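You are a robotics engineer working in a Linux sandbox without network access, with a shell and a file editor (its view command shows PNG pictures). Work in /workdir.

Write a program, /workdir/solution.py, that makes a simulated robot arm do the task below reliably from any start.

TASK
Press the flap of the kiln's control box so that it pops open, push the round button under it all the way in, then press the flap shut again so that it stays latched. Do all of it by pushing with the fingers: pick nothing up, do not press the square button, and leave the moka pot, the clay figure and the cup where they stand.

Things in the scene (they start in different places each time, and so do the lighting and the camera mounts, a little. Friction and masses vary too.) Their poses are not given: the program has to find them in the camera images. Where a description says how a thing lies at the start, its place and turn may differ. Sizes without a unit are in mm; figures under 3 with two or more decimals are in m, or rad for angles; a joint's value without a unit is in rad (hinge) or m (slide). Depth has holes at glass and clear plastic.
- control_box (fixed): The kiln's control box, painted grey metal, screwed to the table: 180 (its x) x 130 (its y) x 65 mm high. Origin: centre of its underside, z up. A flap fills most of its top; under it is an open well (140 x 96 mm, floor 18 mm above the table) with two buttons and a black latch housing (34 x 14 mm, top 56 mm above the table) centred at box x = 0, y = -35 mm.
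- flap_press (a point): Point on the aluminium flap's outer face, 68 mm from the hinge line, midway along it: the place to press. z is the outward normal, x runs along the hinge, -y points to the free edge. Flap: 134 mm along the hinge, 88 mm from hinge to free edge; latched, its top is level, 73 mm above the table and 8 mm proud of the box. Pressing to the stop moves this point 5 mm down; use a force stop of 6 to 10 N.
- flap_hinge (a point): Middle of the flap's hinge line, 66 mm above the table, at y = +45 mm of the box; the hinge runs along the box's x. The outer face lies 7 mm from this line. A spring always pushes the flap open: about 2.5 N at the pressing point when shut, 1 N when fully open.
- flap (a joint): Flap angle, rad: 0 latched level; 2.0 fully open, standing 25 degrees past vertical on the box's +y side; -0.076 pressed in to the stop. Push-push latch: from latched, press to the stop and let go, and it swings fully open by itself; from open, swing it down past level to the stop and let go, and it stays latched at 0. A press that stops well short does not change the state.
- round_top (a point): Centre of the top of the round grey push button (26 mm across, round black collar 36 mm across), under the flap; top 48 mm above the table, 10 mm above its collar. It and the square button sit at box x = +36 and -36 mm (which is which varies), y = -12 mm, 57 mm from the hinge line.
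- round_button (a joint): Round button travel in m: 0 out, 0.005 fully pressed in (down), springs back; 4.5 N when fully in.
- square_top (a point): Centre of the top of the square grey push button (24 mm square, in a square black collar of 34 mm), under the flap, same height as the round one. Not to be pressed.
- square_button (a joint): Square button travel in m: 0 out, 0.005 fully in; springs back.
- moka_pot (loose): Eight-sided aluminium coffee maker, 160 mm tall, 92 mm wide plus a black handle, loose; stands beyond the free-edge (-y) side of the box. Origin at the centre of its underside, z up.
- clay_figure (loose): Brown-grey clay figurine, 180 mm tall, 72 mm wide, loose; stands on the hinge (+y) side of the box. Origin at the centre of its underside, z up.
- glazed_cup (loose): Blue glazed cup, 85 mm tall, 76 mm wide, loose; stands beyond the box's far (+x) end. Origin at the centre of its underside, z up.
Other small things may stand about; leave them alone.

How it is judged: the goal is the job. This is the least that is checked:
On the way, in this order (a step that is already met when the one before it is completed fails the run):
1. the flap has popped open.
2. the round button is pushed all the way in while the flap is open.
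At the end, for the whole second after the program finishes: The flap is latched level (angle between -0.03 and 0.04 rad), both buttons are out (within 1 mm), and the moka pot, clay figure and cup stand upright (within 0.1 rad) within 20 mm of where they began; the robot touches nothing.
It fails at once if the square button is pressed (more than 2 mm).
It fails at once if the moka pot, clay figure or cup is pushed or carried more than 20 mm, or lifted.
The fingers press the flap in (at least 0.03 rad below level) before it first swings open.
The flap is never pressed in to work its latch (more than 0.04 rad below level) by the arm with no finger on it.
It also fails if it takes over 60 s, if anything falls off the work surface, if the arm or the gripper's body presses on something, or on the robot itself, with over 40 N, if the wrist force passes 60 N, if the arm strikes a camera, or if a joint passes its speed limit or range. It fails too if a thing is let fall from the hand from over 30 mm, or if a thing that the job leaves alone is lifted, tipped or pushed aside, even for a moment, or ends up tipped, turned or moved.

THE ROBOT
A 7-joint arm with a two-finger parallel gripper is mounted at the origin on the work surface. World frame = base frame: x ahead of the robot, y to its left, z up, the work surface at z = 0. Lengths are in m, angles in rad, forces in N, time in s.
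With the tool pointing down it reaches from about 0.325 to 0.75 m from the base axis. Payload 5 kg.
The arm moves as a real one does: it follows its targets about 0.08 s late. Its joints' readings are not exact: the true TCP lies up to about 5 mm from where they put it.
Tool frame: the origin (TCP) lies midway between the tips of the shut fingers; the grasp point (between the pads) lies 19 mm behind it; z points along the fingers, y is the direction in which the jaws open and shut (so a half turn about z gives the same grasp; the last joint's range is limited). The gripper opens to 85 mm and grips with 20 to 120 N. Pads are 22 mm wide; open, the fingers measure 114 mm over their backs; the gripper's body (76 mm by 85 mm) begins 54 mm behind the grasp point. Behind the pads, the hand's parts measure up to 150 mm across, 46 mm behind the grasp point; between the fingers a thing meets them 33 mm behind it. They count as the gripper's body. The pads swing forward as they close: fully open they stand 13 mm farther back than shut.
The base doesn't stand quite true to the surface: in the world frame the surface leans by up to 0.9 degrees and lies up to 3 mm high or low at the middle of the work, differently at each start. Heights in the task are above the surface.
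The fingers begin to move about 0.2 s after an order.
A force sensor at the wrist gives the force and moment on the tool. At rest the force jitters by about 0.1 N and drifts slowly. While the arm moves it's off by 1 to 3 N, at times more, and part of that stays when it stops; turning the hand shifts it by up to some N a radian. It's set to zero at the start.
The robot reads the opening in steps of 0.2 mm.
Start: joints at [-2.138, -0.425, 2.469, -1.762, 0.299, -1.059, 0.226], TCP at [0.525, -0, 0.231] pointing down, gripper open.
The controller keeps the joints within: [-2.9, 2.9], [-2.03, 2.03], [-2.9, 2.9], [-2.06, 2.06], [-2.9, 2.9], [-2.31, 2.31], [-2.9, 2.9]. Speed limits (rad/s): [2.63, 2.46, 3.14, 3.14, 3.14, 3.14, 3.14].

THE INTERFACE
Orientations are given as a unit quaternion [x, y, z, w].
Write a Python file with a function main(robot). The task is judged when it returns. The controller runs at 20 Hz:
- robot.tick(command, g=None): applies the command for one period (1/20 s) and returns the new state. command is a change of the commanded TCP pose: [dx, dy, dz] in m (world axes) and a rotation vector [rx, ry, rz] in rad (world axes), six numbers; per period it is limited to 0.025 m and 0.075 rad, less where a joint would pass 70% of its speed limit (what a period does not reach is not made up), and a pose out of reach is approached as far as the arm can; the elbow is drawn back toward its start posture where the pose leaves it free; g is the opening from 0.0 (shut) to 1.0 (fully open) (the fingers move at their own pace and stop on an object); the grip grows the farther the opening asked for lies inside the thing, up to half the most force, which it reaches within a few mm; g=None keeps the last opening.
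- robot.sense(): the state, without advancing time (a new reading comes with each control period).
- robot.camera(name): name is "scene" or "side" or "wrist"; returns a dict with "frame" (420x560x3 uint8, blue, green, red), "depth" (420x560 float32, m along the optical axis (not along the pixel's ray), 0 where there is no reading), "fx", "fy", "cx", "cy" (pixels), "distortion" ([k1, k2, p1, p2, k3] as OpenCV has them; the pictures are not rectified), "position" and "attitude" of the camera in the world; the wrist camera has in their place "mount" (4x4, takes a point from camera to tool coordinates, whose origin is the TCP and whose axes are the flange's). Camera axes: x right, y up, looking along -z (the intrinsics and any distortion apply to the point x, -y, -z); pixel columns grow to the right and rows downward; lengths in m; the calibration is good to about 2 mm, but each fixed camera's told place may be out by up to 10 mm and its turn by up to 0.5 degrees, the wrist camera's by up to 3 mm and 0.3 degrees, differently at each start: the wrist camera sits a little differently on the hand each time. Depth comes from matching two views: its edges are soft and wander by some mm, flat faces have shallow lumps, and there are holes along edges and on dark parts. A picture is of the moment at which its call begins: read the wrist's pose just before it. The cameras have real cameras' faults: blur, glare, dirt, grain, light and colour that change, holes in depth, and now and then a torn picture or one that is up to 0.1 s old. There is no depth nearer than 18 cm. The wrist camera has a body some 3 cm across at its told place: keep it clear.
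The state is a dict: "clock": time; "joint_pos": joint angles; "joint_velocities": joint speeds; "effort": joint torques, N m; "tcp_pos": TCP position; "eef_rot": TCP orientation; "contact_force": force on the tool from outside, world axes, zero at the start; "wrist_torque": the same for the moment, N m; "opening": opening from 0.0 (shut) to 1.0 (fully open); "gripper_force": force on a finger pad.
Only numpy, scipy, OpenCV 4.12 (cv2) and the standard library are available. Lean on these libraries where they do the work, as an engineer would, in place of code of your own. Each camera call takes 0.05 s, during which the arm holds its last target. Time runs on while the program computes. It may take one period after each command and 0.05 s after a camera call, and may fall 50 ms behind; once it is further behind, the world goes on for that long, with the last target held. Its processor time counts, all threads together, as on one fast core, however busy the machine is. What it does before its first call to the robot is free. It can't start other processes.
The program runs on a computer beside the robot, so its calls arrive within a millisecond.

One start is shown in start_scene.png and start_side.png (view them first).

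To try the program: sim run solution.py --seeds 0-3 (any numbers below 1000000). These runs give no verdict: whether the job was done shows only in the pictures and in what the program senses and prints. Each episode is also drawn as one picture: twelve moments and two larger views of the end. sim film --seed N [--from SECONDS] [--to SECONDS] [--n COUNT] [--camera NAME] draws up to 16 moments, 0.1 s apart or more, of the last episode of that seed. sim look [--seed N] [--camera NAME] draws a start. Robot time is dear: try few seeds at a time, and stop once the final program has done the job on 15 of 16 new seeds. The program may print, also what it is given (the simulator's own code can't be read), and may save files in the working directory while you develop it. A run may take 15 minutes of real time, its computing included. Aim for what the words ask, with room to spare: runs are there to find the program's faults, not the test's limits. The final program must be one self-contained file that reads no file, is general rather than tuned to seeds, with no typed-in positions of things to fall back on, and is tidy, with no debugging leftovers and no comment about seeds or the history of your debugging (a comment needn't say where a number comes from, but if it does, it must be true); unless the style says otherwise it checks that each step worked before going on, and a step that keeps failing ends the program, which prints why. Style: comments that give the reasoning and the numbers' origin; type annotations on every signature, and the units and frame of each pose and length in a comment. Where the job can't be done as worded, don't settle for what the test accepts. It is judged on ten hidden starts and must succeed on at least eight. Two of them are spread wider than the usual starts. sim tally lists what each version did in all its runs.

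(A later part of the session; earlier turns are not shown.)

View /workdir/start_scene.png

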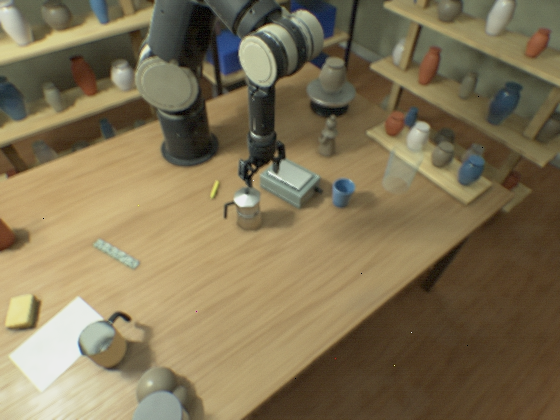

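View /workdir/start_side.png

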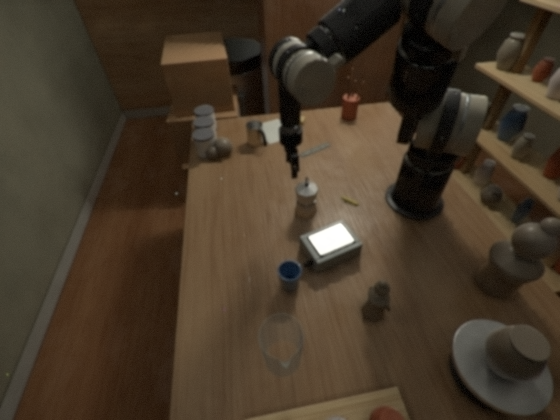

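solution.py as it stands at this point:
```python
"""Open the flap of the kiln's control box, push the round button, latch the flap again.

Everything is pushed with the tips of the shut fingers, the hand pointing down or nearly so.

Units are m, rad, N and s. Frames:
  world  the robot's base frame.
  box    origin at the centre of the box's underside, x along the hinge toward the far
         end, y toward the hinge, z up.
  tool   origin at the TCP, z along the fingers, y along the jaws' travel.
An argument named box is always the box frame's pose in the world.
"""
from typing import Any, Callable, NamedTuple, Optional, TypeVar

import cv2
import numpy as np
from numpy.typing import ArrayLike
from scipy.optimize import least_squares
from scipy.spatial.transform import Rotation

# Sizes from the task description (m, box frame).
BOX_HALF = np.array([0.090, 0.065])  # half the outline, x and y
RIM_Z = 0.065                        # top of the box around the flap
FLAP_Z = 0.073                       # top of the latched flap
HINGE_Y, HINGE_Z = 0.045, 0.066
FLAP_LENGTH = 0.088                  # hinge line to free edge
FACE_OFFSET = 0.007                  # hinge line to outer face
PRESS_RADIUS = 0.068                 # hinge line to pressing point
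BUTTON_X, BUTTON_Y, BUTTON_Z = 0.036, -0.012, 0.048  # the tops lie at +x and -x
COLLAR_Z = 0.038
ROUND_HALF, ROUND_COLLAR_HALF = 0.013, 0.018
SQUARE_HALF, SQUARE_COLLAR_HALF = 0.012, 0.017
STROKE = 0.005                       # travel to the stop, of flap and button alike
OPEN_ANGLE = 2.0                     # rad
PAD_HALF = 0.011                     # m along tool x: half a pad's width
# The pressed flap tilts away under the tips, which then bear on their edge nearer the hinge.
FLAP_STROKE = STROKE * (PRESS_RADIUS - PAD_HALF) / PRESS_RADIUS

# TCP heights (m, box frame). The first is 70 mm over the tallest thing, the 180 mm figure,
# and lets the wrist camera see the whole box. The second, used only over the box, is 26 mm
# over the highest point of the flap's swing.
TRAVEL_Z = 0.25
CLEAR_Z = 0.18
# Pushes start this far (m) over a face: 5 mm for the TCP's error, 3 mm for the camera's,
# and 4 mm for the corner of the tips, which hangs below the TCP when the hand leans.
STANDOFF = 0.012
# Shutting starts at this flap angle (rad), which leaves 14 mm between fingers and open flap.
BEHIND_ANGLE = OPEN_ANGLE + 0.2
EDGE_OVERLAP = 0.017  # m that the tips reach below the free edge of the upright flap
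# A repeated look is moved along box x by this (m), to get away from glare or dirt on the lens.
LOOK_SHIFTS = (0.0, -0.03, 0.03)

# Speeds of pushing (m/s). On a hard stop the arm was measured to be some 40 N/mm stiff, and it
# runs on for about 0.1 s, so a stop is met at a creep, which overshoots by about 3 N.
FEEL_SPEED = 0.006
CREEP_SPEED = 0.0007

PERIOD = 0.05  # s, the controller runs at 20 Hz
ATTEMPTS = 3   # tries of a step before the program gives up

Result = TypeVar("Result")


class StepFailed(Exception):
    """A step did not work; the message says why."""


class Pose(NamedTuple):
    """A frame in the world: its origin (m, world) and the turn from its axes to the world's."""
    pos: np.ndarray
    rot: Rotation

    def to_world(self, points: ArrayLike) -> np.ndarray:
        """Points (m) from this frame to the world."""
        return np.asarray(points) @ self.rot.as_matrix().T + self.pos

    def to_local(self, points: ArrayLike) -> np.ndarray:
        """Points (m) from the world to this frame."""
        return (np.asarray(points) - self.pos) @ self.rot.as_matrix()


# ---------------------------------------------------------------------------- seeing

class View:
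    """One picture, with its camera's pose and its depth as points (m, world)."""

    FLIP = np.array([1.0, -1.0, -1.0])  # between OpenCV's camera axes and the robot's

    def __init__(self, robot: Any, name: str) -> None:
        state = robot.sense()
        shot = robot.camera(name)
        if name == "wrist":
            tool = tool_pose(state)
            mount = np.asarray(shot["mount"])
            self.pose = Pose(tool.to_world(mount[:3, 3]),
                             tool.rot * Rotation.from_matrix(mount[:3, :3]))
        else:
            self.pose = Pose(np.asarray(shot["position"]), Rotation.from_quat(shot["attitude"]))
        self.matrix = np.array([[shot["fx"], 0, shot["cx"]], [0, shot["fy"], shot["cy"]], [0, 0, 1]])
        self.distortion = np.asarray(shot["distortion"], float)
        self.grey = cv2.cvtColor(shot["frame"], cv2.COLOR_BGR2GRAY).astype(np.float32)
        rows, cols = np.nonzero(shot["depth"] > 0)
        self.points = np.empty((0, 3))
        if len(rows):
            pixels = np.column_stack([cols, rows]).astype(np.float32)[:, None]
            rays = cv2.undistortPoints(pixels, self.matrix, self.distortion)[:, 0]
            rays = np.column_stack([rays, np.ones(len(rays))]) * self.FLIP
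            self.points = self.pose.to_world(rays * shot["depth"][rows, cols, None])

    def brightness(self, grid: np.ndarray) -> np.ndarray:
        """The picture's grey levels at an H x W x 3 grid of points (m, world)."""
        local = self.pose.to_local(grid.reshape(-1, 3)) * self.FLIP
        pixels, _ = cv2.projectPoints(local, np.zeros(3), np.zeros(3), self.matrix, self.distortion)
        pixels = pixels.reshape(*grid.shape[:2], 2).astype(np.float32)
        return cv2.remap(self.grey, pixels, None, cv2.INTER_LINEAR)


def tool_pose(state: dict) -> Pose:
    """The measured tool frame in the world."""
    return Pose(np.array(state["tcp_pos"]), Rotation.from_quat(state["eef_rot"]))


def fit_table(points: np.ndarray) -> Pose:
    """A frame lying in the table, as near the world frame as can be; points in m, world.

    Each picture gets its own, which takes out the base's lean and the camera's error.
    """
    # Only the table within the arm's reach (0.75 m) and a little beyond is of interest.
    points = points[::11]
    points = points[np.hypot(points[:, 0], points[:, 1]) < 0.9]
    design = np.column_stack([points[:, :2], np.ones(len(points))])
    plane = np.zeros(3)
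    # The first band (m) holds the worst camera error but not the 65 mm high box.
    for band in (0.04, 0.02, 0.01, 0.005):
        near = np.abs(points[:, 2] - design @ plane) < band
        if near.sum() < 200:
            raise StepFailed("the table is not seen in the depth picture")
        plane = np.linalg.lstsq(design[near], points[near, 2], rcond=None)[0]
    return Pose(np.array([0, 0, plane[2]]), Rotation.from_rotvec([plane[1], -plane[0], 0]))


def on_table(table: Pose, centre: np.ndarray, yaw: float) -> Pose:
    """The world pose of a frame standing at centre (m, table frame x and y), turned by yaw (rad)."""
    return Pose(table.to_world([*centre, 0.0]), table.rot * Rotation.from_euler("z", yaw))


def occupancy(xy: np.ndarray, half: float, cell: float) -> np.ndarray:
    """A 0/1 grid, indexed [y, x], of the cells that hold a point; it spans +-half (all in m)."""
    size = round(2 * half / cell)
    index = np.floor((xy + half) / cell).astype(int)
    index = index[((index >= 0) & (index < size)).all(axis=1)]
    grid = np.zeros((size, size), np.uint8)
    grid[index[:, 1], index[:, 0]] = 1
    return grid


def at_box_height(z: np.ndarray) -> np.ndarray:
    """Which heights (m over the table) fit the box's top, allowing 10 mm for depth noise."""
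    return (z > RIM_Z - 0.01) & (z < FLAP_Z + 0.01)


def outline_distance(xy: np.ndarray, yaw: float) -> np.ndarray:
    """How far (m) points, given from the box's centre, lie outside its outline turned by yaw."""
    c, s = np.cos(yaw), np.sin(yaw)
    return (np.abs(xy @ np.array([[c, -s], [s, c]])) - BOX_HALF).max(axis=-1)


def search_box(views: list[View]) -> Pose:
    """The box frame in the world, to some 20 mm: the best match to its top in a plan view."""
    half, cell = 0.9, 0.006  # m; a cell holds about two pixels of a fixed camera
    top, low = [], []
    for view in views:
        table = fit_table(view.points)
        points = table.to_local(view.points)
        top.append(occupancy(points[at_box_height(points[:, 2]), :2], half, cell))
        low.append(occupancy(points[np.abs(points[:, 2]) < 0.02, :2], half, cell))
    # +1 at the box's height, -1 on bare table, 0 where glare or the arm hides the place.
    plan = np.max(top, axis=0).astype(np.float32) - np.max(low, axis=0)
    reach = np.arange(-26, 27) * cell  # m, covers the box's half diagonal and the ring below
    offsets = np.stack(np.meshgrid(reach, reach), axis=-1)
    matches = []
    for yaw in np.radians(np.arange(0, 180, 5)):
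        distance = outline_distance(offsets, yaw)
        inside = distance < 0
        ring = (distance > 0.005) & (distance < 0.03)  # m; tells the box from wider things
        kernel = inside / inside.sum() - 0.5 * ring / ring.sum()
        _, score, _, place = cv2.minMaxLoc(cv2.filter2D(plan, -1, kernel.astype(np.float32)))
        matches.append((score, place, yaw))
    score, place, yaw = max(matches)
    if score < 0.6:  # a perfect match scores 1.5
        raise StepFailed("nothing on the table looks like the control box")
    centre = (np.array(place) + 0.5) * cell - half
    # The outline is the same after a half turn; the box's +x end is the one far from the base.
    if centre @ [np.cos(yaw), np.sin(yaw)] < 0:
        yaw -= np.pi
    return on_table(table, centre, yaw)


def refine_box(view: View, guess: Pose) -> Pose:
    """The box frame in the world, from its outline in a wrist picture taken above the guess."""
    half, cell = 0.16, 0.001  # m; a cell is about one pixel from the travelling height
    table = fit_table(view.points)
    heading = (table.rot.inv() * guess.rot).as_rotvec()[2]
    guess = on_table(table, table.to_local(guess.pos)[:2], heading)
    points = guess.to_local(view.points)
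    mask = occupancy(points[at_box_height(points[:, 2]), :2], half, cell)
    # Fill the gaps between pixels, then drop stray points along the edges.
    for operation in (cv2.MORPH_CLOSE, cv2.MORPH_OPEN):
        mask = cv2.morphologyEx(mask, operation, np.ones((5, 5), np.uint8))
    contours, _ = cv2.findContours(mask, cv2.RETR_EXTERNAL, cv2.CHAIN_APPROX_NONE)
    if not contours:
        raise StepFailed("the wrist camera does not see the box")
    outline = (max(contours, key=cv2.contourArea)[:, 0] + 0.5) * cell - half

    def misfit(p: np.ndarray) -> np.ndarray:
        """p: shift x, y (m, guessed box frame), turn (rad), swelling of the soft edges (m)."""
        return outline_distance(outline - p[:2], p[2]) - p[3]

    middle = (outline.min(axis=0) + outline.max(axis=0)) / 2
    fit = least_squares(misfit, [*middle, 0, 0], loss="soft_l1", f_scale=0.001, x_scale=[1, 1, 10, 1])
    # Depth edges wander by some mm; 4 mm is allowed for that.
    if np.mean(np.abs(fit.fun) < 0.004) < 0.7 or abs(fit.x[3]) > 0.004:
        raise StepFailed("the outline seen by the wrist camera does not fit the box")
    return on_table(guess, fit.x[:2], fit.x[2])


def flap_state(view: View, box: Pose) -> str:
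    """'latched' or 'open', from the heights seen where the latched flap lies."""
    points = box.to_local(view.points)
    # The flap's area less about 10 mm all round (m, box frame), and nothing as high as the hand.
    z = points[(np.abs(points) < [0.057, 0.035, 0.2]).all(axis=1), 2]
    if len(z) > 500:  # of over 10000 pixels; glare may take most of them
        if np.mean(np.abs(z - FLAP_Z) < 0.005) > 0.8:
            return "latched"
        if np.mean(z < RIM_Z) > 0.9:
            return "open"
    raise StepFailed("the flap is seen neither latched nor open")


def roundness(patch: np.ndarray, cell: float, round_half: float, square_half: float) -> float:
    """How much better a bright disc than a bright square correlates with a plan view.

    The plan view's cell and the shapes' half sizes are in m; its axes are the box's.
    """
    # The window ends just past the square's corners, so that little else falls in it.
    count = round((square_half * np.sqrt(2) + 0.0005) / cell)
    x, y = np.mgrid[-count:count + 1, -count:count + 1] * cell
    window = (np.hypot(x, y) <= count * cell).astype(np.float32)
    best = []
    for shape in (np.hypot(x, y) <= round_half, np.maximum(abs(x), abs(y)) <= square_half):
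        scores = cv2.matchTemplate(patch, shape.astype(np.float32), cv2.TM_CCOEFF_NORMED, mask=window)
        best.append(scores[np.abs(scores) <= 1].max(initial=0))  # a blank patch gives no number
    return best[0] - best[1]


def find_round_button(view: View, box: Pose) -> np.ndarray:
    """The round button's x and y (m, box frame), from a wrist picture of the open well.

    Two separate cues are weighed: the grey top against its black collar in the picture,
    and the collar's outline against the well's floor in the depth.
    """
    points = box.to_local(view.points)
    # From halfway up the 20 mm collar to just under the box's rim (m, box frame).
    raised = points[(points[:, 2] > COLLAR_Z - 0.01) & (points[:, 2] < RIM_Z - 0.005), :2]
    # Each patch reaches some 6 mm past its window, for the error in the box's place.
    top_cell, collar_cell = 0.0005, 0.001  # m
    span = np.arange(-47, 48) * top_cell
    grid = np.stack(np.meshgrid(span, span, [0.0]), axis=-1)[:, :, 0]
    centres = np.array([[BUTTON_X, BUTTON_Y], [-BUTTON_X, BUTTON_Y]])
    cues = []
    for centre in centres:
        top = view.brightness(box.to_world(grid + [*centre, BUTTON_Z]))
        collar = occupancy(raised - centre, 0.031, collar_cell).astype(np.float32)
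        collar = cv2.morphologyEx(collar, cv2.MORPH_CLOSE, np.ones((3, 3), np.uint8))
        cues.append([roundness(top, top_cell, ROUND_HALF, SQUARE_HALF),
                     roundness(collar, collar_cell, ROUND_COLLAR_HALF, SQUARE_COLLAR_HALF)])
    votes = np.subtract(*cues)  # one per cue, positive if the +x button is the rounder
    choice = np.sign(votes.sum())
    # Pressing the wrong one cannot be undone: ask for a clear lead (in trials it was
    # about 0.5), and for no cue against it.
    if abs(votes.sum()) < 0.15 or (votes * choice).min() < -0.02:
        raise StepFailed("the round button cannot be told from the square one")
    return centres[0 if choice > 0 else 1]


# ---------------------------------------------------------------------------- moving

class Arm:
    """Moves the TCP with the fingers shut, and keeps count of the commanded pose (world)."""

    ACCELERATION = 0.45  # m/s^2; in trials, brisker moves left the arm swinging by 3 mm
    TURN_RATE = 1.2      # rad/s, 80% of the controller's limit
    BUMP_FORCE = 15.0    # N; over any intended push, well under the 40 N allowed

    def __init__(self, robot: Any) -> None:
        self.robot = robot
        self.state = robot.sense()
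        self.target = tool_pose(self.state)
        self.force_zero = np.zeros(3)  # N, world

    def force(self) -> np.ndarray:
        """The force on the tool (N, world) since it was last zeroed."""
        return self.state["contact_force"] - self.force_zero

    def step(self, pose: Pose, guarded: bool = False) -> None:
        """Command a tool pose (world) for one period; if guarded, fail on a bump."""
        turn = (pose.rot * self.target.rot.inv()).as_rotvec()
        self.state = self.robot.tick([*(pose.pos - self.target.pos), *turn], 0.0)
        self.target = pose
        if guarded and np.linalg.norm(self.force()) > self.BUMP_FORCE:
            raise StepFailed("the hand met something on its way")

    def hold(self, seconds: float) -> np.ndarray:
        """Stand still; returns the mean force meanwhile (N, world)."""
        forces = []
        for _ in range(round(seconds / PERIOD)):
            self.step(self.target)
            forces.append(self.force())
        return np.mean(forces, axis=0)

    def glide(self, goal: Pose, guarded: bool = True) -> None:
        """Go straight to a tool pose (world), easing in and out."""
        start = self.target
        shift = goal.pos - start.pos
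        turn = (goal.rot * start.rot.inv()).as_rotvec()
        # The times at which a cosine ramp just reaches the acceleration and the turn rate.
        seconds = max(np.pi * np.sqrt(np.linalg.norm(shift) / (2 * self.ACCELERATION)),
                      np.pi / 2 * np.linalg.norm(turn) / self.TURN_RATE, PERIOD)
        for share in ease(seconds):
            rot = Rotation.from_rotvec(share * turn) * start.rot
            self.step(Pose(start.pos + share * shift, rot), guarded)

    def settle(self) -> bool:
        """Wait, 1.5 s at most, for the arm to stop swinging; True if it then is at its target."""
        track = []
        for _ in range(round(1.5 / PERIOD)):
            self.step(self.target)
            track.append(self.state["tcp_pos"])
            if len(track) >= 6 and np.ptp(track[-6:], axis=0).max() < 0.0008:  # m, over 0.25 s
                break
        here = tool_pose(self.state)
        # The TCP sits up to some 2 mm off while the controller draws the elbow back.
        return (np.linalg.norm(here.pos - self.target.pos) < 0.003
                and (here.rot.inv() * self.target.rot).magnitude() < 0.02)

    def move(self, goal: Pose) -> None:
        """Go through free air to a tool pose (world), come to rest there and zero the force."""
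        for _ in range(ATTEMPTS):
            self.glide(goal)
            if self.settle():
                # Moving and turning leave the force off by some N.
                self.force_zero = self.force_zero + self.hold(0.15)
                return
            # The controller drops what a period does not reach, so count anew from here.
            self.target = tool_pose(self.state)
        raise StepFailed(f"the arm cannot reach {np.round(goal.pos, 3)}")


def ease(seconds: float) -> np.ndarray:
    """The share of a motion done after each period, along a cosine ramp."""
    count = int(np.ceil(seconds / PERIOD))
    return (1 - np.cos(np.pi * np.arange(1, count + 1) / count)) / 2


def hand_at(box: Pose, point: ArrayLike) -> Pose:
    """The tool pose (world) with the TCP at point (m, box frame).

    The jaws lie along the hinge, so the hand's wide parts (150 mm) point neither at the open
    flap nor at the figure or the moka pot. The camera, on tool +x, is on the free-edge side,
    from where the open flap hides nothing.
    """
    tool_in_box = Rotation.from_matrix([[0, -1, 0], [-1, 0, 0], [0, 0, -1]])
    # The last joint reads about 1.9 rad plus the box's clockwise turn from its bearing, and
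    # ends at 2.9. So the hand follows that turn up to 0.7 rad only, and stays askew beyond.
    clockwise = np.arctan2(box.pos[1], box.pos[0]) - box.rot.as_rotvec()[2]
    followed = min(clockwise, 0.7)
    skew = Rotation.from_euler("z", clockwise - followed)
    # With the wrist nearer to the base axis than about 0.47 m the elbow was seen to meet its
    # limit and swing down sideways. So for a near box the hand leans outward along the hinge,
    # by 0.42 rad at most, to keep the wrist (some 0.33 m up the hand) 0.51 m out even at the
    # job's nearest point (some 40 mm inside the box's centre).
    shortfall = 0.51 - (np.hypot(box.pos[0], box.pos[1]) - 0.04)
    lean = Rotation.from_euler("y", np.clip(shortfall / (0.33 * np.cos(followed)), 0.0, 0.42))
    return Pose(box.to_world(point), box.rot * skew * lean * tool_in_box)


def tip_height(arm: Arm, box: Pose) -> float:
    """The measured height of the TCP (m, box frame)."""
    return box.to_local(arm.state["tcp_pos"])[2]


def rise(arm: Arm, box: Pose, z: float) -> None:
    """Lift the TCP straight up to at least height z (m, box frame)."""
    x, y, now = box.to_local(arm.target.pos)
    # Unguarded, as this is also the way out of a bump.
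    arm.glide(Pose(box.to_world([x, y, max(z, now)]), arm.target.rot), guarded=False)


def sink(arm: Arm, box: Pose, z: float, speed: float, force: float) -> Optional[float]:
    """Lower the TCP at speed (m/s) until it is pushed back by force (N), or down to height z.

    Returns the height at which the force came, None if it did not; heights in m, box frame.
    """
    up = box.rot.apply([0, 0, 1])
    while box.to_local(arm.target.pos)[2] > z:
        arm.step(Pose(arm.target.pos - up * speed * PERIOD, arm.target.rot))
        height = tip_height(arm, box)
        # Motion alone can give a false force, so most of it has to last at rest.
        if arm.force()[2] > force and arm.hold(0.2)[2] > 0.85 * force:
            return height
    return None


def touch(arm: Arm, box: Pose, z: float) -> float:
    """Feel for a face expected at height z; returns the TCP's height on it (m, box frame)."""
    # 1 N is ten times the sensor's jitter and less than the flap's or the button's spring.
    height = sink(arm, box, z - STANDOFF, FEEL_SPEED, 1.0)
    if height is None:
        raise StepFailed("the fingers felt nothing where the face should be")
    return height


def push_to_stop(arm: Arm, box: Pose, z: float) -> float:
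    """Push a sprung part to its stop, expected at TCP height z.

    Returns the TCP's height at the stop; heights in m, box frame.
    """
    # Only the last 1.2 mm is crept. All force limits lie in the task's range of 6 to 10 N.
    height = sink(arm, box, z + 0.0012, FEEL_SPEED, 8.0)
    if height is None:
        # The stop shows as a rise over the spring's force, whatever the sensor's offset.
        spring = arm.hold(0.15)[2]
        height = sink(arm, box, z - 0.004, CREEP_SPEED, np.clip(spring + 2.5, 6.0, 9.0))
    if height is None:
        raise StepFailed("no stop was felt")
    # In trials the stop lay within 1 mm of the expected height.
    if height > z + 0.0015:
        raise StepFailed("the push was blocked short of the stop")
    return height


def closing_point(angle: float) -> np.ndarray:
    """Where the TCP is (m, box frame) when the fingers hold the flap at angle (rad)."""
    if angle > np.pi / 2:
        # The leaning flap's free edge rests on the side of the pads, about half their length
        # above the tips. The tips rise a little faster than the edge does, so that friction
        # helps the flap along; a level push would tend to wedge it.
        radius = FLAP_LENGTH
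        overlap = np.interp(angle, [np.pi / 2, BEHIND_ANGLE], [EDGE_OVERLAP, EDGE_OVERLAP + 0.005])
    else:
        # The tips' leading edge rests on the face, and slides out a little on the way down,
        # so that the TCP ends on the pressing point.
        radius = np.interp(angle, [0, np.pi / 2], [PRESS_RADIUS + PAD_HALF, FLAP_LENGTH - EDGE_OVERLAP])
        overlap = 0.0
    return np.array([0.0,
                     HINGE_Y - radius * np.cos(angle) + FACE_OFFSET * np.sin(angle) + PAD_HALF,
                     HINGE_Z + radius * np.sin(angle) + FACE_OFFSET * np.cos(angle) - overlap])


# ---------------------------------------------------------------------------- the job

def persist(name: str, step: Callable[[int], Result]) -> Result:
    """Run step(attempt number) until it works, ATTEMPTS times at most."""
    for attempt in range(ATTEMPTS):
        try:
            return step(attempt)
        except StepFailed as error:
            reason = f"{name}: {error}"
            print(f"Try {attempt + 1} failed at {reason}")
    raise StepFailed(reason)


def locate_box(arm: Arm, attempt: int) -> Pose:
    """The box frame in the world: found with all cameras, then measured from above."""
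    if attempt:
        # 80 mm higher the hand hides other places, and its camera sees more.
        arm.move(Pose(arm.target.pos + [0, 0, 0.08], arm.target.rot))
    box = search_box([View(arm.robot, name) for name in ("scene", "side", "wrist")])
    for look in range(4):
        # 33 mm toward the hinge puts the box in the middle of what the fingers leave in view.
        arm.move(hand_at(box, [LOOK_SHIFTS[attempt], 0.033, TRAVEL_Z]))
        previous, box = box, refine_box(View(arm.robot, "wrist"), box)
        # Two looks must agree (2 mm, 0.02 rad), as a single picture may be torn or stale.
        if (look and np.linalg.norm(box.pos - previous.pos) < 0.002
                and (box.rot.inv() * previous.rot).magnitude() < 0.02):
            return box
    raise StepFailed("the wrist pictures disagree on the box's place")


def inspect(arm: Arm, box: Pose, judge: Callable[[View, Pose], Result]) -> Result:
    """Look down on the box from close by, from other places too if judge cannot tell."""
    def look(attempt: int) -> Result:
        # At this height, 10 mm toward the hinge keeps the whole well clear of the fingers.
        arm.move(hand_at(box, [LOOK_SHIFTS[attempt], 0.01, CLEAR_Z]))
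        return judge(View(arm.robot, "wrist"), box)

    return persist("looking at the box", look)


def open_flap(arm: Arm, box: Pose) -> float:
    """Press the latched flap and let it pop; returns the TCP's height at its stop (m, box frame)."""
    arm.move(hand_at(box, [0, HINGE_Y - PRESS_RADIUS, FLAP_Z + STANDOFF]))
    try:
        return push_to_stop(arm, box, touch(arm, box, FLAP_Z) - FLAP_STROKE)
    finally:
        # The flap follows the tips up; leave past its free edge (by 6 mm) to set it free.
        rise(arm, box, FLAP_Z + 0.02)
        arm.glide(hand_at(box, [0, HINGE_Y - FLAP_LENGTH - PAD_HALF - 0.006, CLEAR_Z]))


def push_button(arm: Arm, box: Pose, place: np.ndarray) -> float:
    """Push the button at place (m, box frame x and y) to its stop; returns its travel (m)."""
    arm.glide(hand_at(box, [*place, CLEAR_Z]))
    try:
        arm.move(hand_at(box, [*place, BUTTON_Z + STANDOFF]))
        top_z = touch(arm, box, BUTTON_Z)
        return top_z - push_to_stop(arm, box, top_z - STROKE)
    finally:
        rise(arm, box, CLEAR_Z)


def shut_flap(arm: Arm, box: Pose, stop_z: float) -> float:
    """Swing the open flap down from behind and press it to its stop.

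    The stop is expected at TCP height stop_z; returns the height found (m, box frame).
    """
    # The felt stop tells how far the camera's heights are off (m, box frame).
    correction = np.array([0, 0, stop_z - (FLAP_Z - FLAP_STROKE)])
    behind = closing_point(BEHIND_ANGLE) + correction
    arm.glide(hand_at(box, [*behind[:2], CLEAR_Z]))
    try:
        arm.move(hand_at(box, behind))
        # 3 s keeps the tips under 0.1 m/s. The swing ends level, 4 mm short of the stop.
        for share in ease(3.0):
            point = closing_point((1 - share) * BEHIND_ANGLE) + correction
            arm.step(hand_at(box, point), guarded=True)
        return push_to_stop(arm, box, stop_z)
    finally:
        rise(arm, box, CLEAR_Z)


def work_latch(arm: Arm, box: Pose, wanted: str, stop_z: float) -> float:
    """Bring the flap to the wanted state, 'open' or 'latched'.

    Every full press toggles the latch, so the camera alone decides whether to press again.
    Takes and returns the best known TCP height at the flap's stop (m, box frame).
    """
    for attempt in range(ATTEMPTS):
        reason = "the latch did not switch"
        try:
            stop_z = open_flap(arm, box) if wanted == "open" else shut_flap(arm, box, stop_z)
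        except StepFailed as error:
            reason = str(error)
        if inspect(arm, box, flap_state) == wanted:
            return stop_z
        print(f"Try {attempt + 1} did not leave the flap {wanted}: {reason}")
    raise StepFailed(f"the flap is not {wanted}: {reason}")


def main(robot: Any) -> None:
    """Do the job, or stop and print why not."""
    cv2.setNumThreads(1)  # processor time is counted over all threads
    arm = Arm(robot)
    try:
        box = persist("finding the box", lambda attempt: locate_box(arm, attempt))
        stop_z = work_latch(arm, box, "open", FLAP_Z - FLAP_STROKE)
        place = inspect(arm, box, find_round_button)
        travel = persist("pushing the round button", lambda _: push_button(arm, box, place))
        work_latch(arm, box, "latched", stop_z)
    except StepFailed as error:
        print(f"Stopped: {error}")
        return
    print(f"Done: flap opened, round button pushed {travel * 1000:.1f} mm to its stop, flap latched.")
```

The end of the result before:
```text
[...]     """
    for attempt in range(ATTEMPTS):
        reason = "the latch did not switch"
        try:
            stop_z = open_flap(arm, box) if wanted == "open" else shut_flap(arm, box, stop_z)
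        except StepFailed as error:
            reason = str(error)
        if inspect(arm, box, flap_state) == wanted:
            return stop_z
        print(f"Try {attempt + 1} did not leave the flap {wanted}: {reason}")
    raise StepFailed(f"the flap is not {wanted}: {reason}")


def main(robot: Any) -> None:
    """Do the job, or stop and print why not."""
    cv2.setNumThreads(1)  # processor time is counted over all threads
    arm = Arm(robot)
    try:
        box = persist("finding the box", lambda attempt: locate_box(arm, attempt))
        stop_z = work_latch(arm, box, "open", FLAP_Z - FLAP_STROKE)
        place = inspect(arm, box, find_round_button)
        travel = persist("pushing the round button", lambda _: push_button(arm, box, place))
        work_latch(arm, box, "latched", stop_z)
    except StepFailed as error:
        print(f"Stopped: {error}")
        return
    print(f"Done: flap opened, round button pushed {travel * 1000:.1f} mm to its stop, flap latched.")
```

```bash
cd /workdir; sed -i 's/used only over the box/used only near the box/' solution.py; sim run solution.py --seeds 1000-1007
```

```text
seed 1000: ran (37.18 s, 0.12 s of it while the program computed)
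  peaks (forces smoothed over 0.04 s; joint_speed as a share of its limit): {'wrist_N': 9.27, 'joint_speed': 0.36}
  printed:
    Done: flap opened, round button pushed 4.9 mm to its stop, flap latched.
seed 1001: ran (35.43 s, 0.12 s of it while the program computed)
  peaks (forces smoothed over 0.04 s; joint_speed as a share of its limit): {'wrist_N': 7.83, 'joint_speed': 0.3}
  printed:
    Done: flap opened, round button pushed 5.0 mm to its stop, flap latched.
seed 1002: ran (36.31 s, 0.11 s of it while the program computed)
  peaks (forces smoothed over 0.04 s; joint_speed as a share of its limit): {'wrist_N': 8.05, 'joint_speed': 0.31}
  printed:
    Done: flap opened, round button pushed 4.9 mm to its stop, flap latched.
seed 1003: ran (36.54 s, 0.09 s of it while the program computed)
  peaks (forces smoothed over 0.04 s; joint_speed as a share of its limit): {'wrist_N': 7.77, 'joint_speed': 0.27}
  printed:
    Done: flap opened, round button pushed 4.9 mm to its stop, flap latched.
seed 1004: ran (36.4 s, 0.1 s of it while the program computed)
  peaks (forces smoothed over 0.04 s; joint_speed as a share of its limit): {'wrist_N': 8.96, 'joint_speed': 0.3}
  printed:
    Done: flap opened, round button pushed 4.9 mm to its stop, flap latched.
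seed 1005: ran (36.81 s, 0.11 s of it while the program computed)
  peaks (forces smoothed over 0.04 s; joint_speed as a share of its limit): {'wrist_N': 9.25, 'joint_speed': 0.32}
  printed:
    Done: flap opened, round button pushed 4.7 mm to its stop, flap latched.
seed 1006: ran (36.01 s, 0.11 s of it while the program computed)
  peaks (forces smoothed over 0.04 s; joint_speed as a share of its limit): {'wrist_N': 8.8, 'joint_speed': 0.34}
  printed:
    Done: flap opened, round button pushed 5.0 mm to its stop, flap latched.
seed 1007: ran (35.88 s, 0.08 s of it while the program computed)
  peaks (forces smoothed over 0.04 s; joint_speed as a share of its limit): {'wrist_N': 8.64, 'joint_speed': 0.38}
  printed:
    Done: flap opened, round button pushed 4.8 mm to its stop, flap latched.
seed 1000 drawn, picture: /workdir/pics/film_32_1000.png
seed 1001 drawn, picture: /workdir/pics/film_32_1001.png
seed 1002 drawn, picture: /workdir/pics/film_32_1002.png
seed 1003 drawn, picture: /workdir/pics/film_32_1003.png
seed 1004 drawn, picture: /workdir/pics/film_32_1004.png
seed 1005 drawn, picture: /workdir/pics/film_32_1005.png
seed 1006 drawn, picture: /workdir/pics/film_32_1006.png
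seed 1007 drawn, picture: /workdir/pics/film_32_1007.png
8 run
```

```bash
cd /workdir; sim run solution.py --seeds 1008-1015 | grep -v drawn
for s in $(seq 1000 1015); do sim film --seed $s --from 15 --to 21.5 --n 2 --camera wrist; done > l.txt
python3 - <<'E'
import cv2,numpy as np,glob
im=[cv2.imread(l.split()[-1]) for l in open('l.txt')]; print(im[0].shape)
im=[cv2.resize(i,(480,round(480*i.shape[0]/i.shape[1])),interpolation=cv2.INTER_AREA) for i in im]
cv2.imwrite('a.png',np.vstack([np.hstack(im[i*4:i*4+4]) for i in range(4)]))
T=[]
for s in range(1000,1016):
    f=cv2.imread(glob.glob(f'pics/film_*_{s}.png')[0]); a=f[:225,:300]; b=f[450:675,900:]
    c=lambda x:x[50:185,80:240]
    T.append(cv2.resize(np.hstack([c(a),c(b),c(np.clip(cv2.absdiff(a,b).astype(int)*3,0,255).astype('u1')),cv2.resize(f[675:,:600],(160,135),interpolation=cv2.INTER_AREA)]),None,fx=1.5,fy=1.5))
cv2.imwrite('b.png',np.vstack([np.hstack(T[i*2:i*2+2]) for i in range(8)]))
E
```

View /workdir/a.png

View /workdir/b.png

```text
seed 1008: ran (35.38 s, 0.12 s of it while the program computed)
  peaks (forces smoothed over 0.04 s; joint_speed as a share of its limit): {'wrist_N': 8.81, 'joint_speed': 0.33}
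  printed:
    Done: flap opened, round button pushed 5.0 mm to its stop, flap latched.
seed 1009: ran (35.92 s, 0.17 s of it while the program computed)
  peaks (forces smoothed over 0.04 s; joint_speed as a share of its limit): {'wrist_N': 7.96, 'joint_speed': 0.26}
  printed:
    Done: flap opened, round button pushed 5.1 mm to its stop, flap latched.
seed 1010: ran (35.15 s, 0.1 s of it while the program computed)
  peaks (forces smoothed over 0.04 s; joint_speed as a share of its limit): {'wrist_N': 8.47, 'joint_speed': 0.3}
  printed:
    Done: flap opened, round button pushed 5.0 mm to its stop, flap latched.
seed 1011: ran (36.37 s, 0.17 s of it while the program computed)
  peaks (forces smoothed over 0.04 s; joint_speed as a share of its limit): {'wrist_N': 9.11, 'joint_speed': 0.3}
  printed:
    Done: flap opened, round button pushed 4.9 mm to its stop, flap latched.
seed 1012: ran (36.14 s, 0.09 s of it while the program computed)
  peaks (forces smoothed over 0.04 s; joint_speed as a share of its limit): {'wrist_N': 8.53, 'joint_speed': 0.33}
  printed:
    Done: flap opened, round button pushed 5.1 mm to its stop, flap latched.
seed 1013: ran (35.8 s, 0.1 s of it while the program computed)
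  peaks (forces smoothed over 0.04 s; joint_speed as a share of its limit): {'wrist_N': 8.58, 'joint_speed': 0.29}
  printed:
    Done: flap opened, round button pushed 4.8 mm to its stop, flap latched.
seed 1014: ran (36.48 s, 0.12 s of it while the program computed)
  peaks (forces smoothed over 0.04 s; joint_speed as a share of its limit): {'wrist_N': 8.44, 'joint_speed': 0.32}
  printed:
    Done: flap opened, round button pushed 5.0 mm to its stop, flap latched.
seed 1015: ran (36.4 s, 0.15 s of it while the program computed)
  peaks (forces smoothed over 0.04 s; joint_speed as a share of its limit): {'wrist_N': 8.02, 'joint_speed': 0.33}
  printed:
    Done: flap opened, round button pushed 5.1 mm to its stop, flap latched.
8 run
(450, 1200, 3)
```

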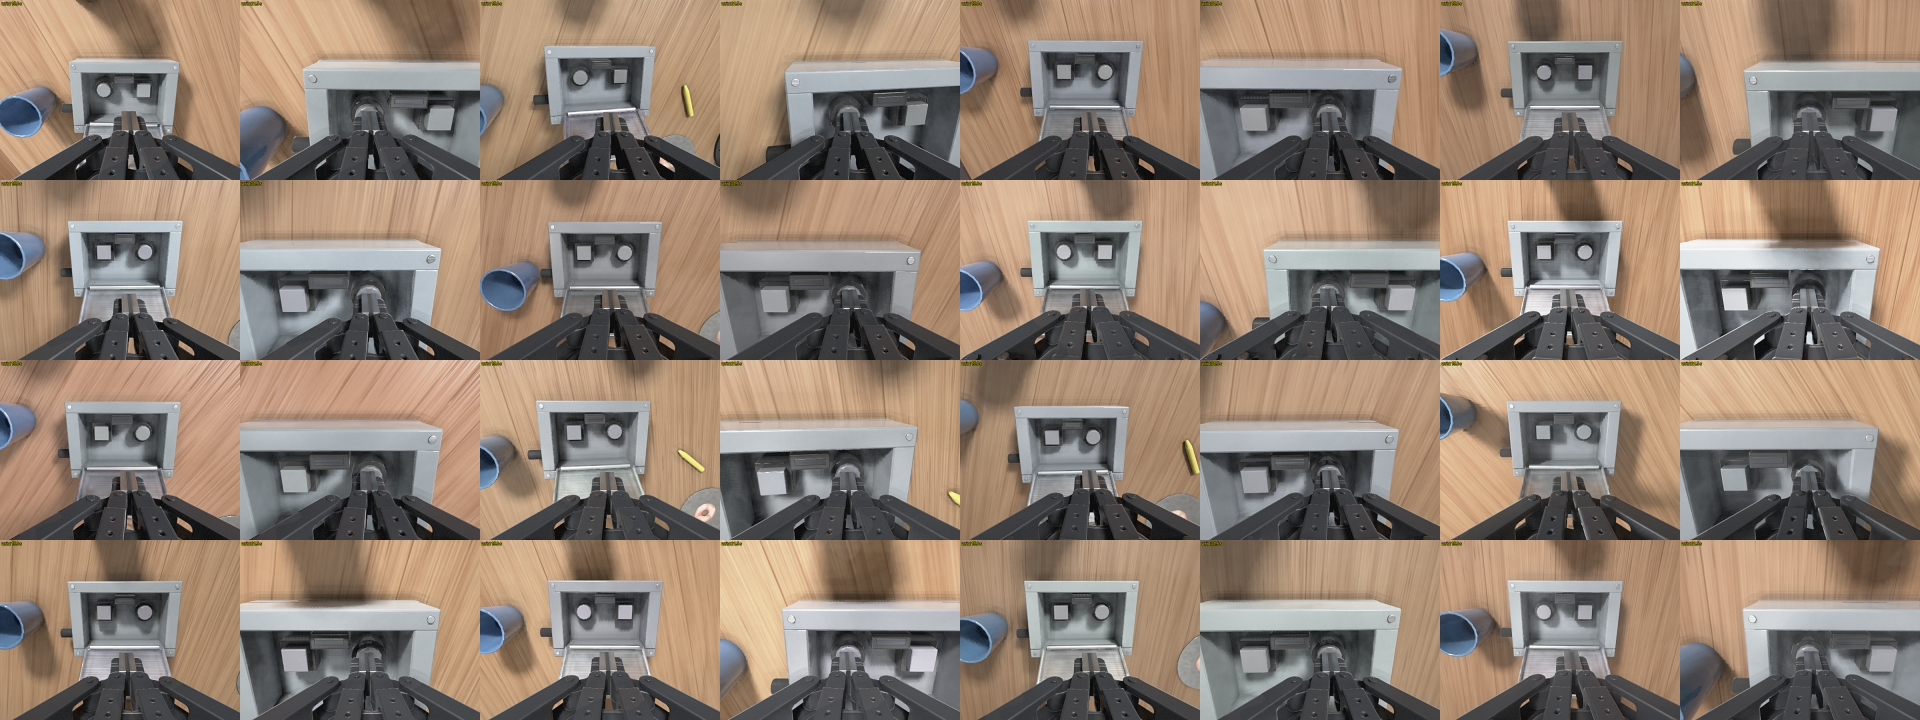

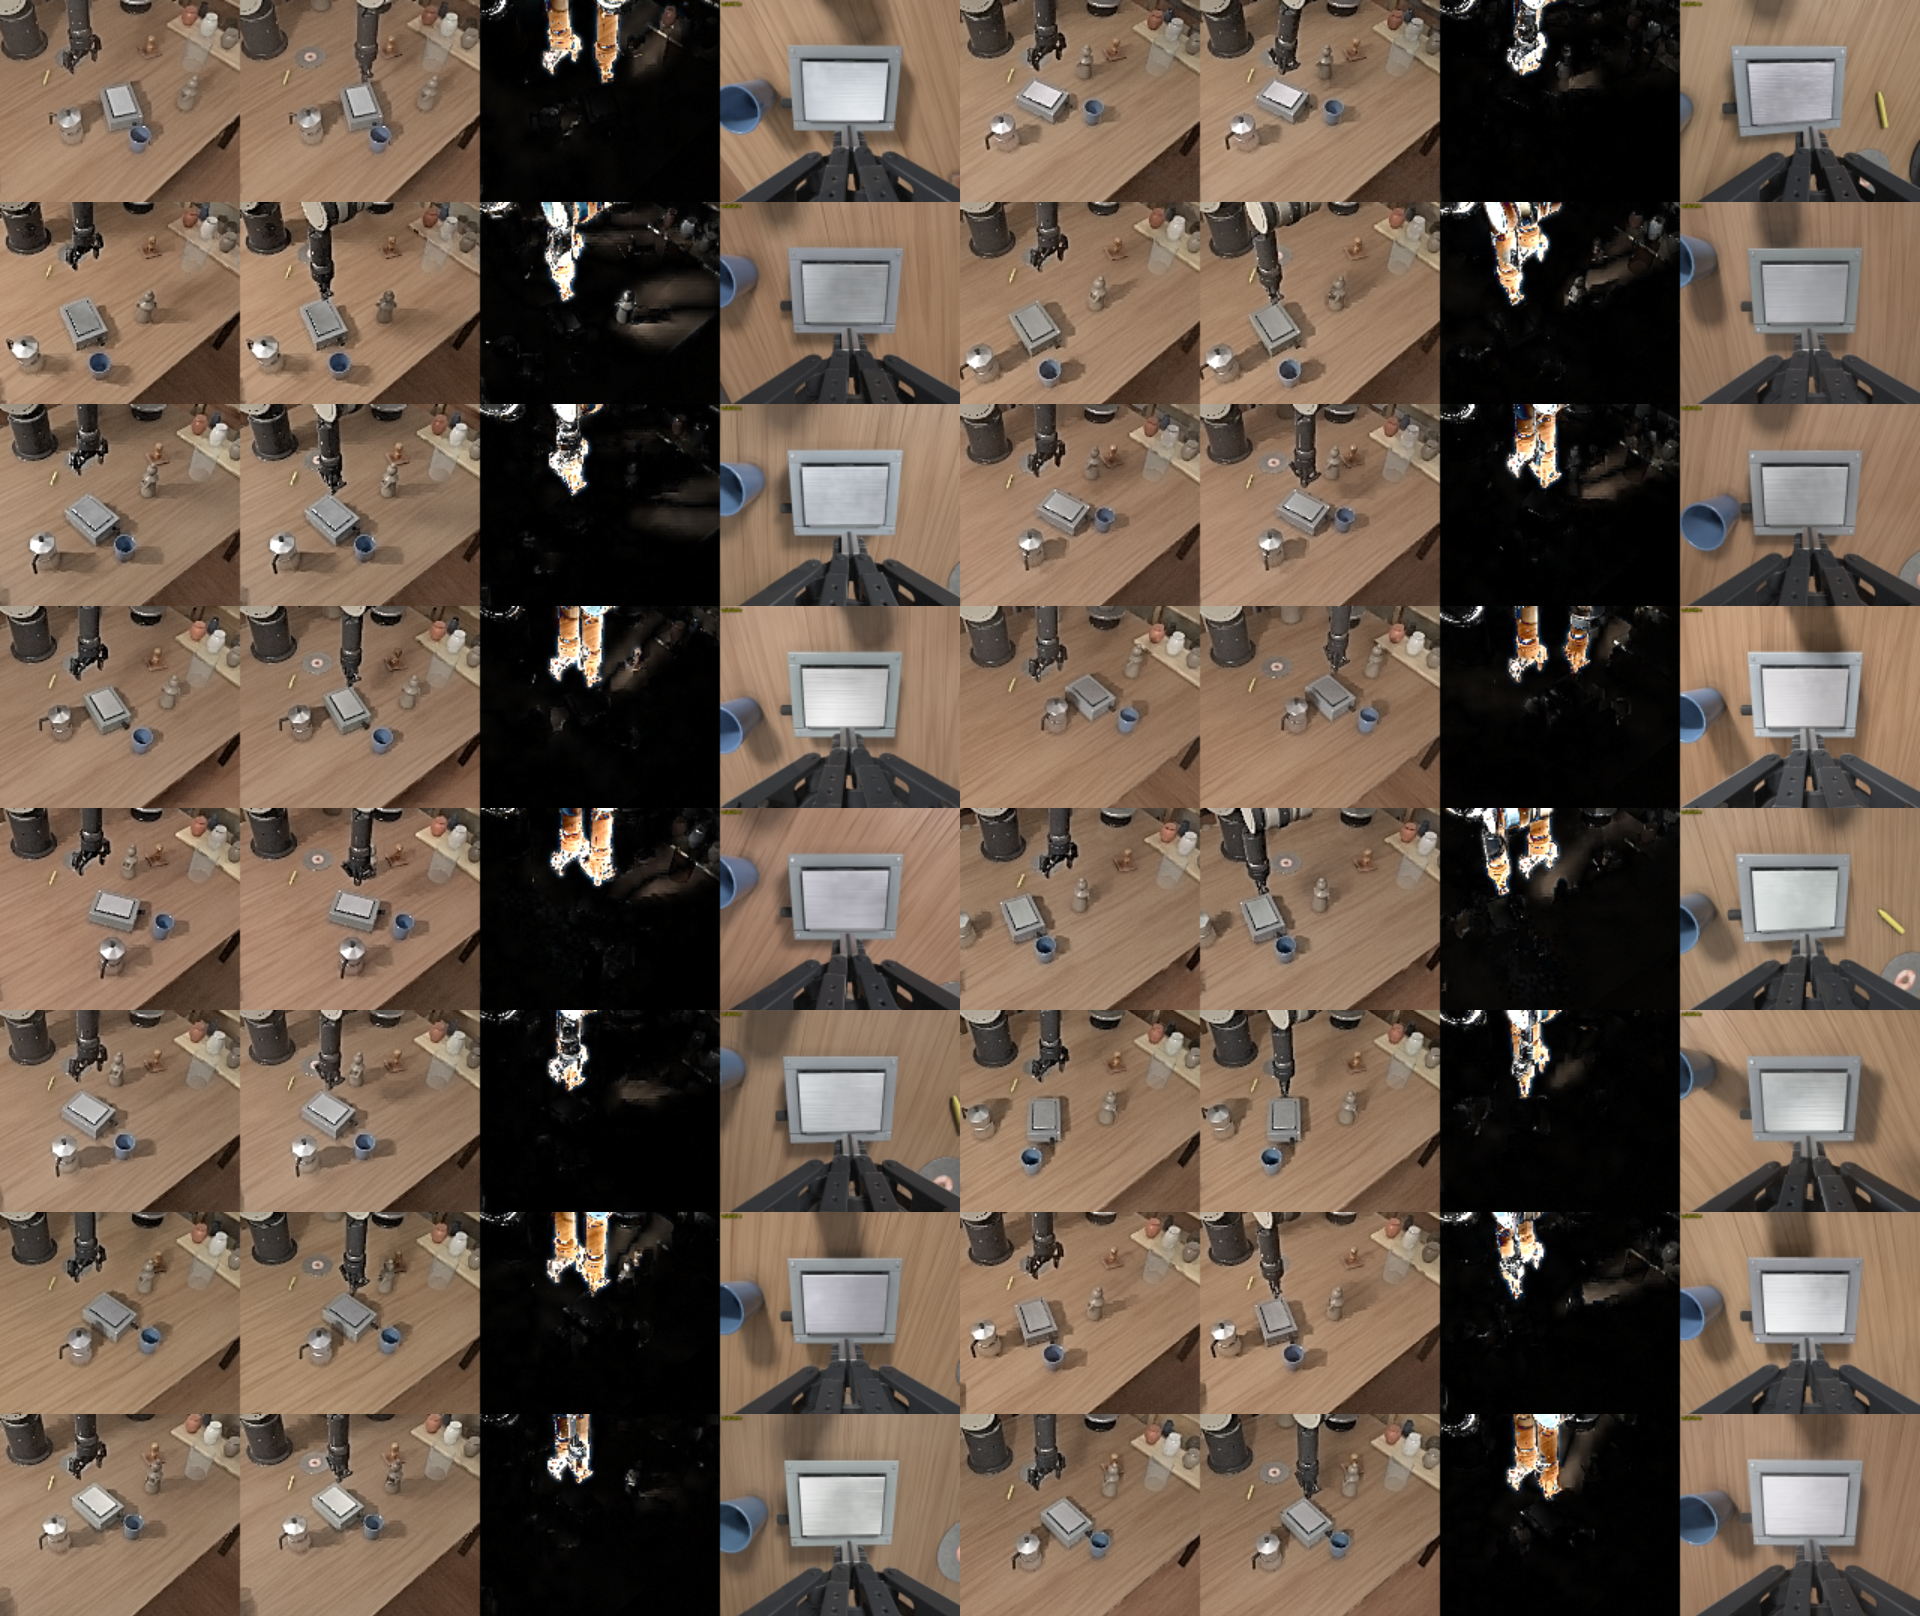

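```bash
cd /workdir; sim tally; rm -rf data dev.py force.py grab.py wrap.txt an.py tr.py viz.py l.txt a.png b.png __pycache__; ls
```

```text
version 1, grab.py: 3 runs, on seeds 0-2; peak wrist force 2 N, highest fall 0 mm, largest shift of a thing to be left alone 2 mm
version 2, dev.py: 2 runs, on seeds 0-1; peak wrist force 31 N, highest fall 0 mm, largest shift of a thing to be left alone 2 mm
version 3, dev.py: 4 runs, on seeds 2-5; peak wrist force 10 N, highest fall 0 mm, largest shift of a thing to be left alone 2 mm
version 4, grab.py: 8 runs, on seeds 12,15,19,24,28,30-31,33; peak wrist force 0 N, highest fall 0 mm, largest shift of a thing to be left alone 2 mm
version 5, dev.py: 3 runs, on seeds 15,30,33; peak wrist force 9 N, highest fall 0 mm, largest shift of a thing to be left alone 2 mm
version 6, dev.py: 2 runs, on seeds 15,30; peak wrist force 9 N, highest fall 0 mm, largest shift of a thing to be left alone 2 mm
version 7, force.py: 1 runs, on seeds 33; peak wrist force 8 N, highest fall 0 mm, largest shift of a thing to be left alone 2 mm
version 8, force.py: 1 runs, on seeds 28; peak wrist force 8 N, highest fall 0 mm, largest shift of a thing to be left alone 2 mm
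version 9, solution.py as it stands: 16 runs, on seeds 1000-1015; peak wrist force 9 N, highest fall 0 mm, largest shift of a thing to be left alone 2 mm
pics
solution.py
start_scene.png
start_side.png
```

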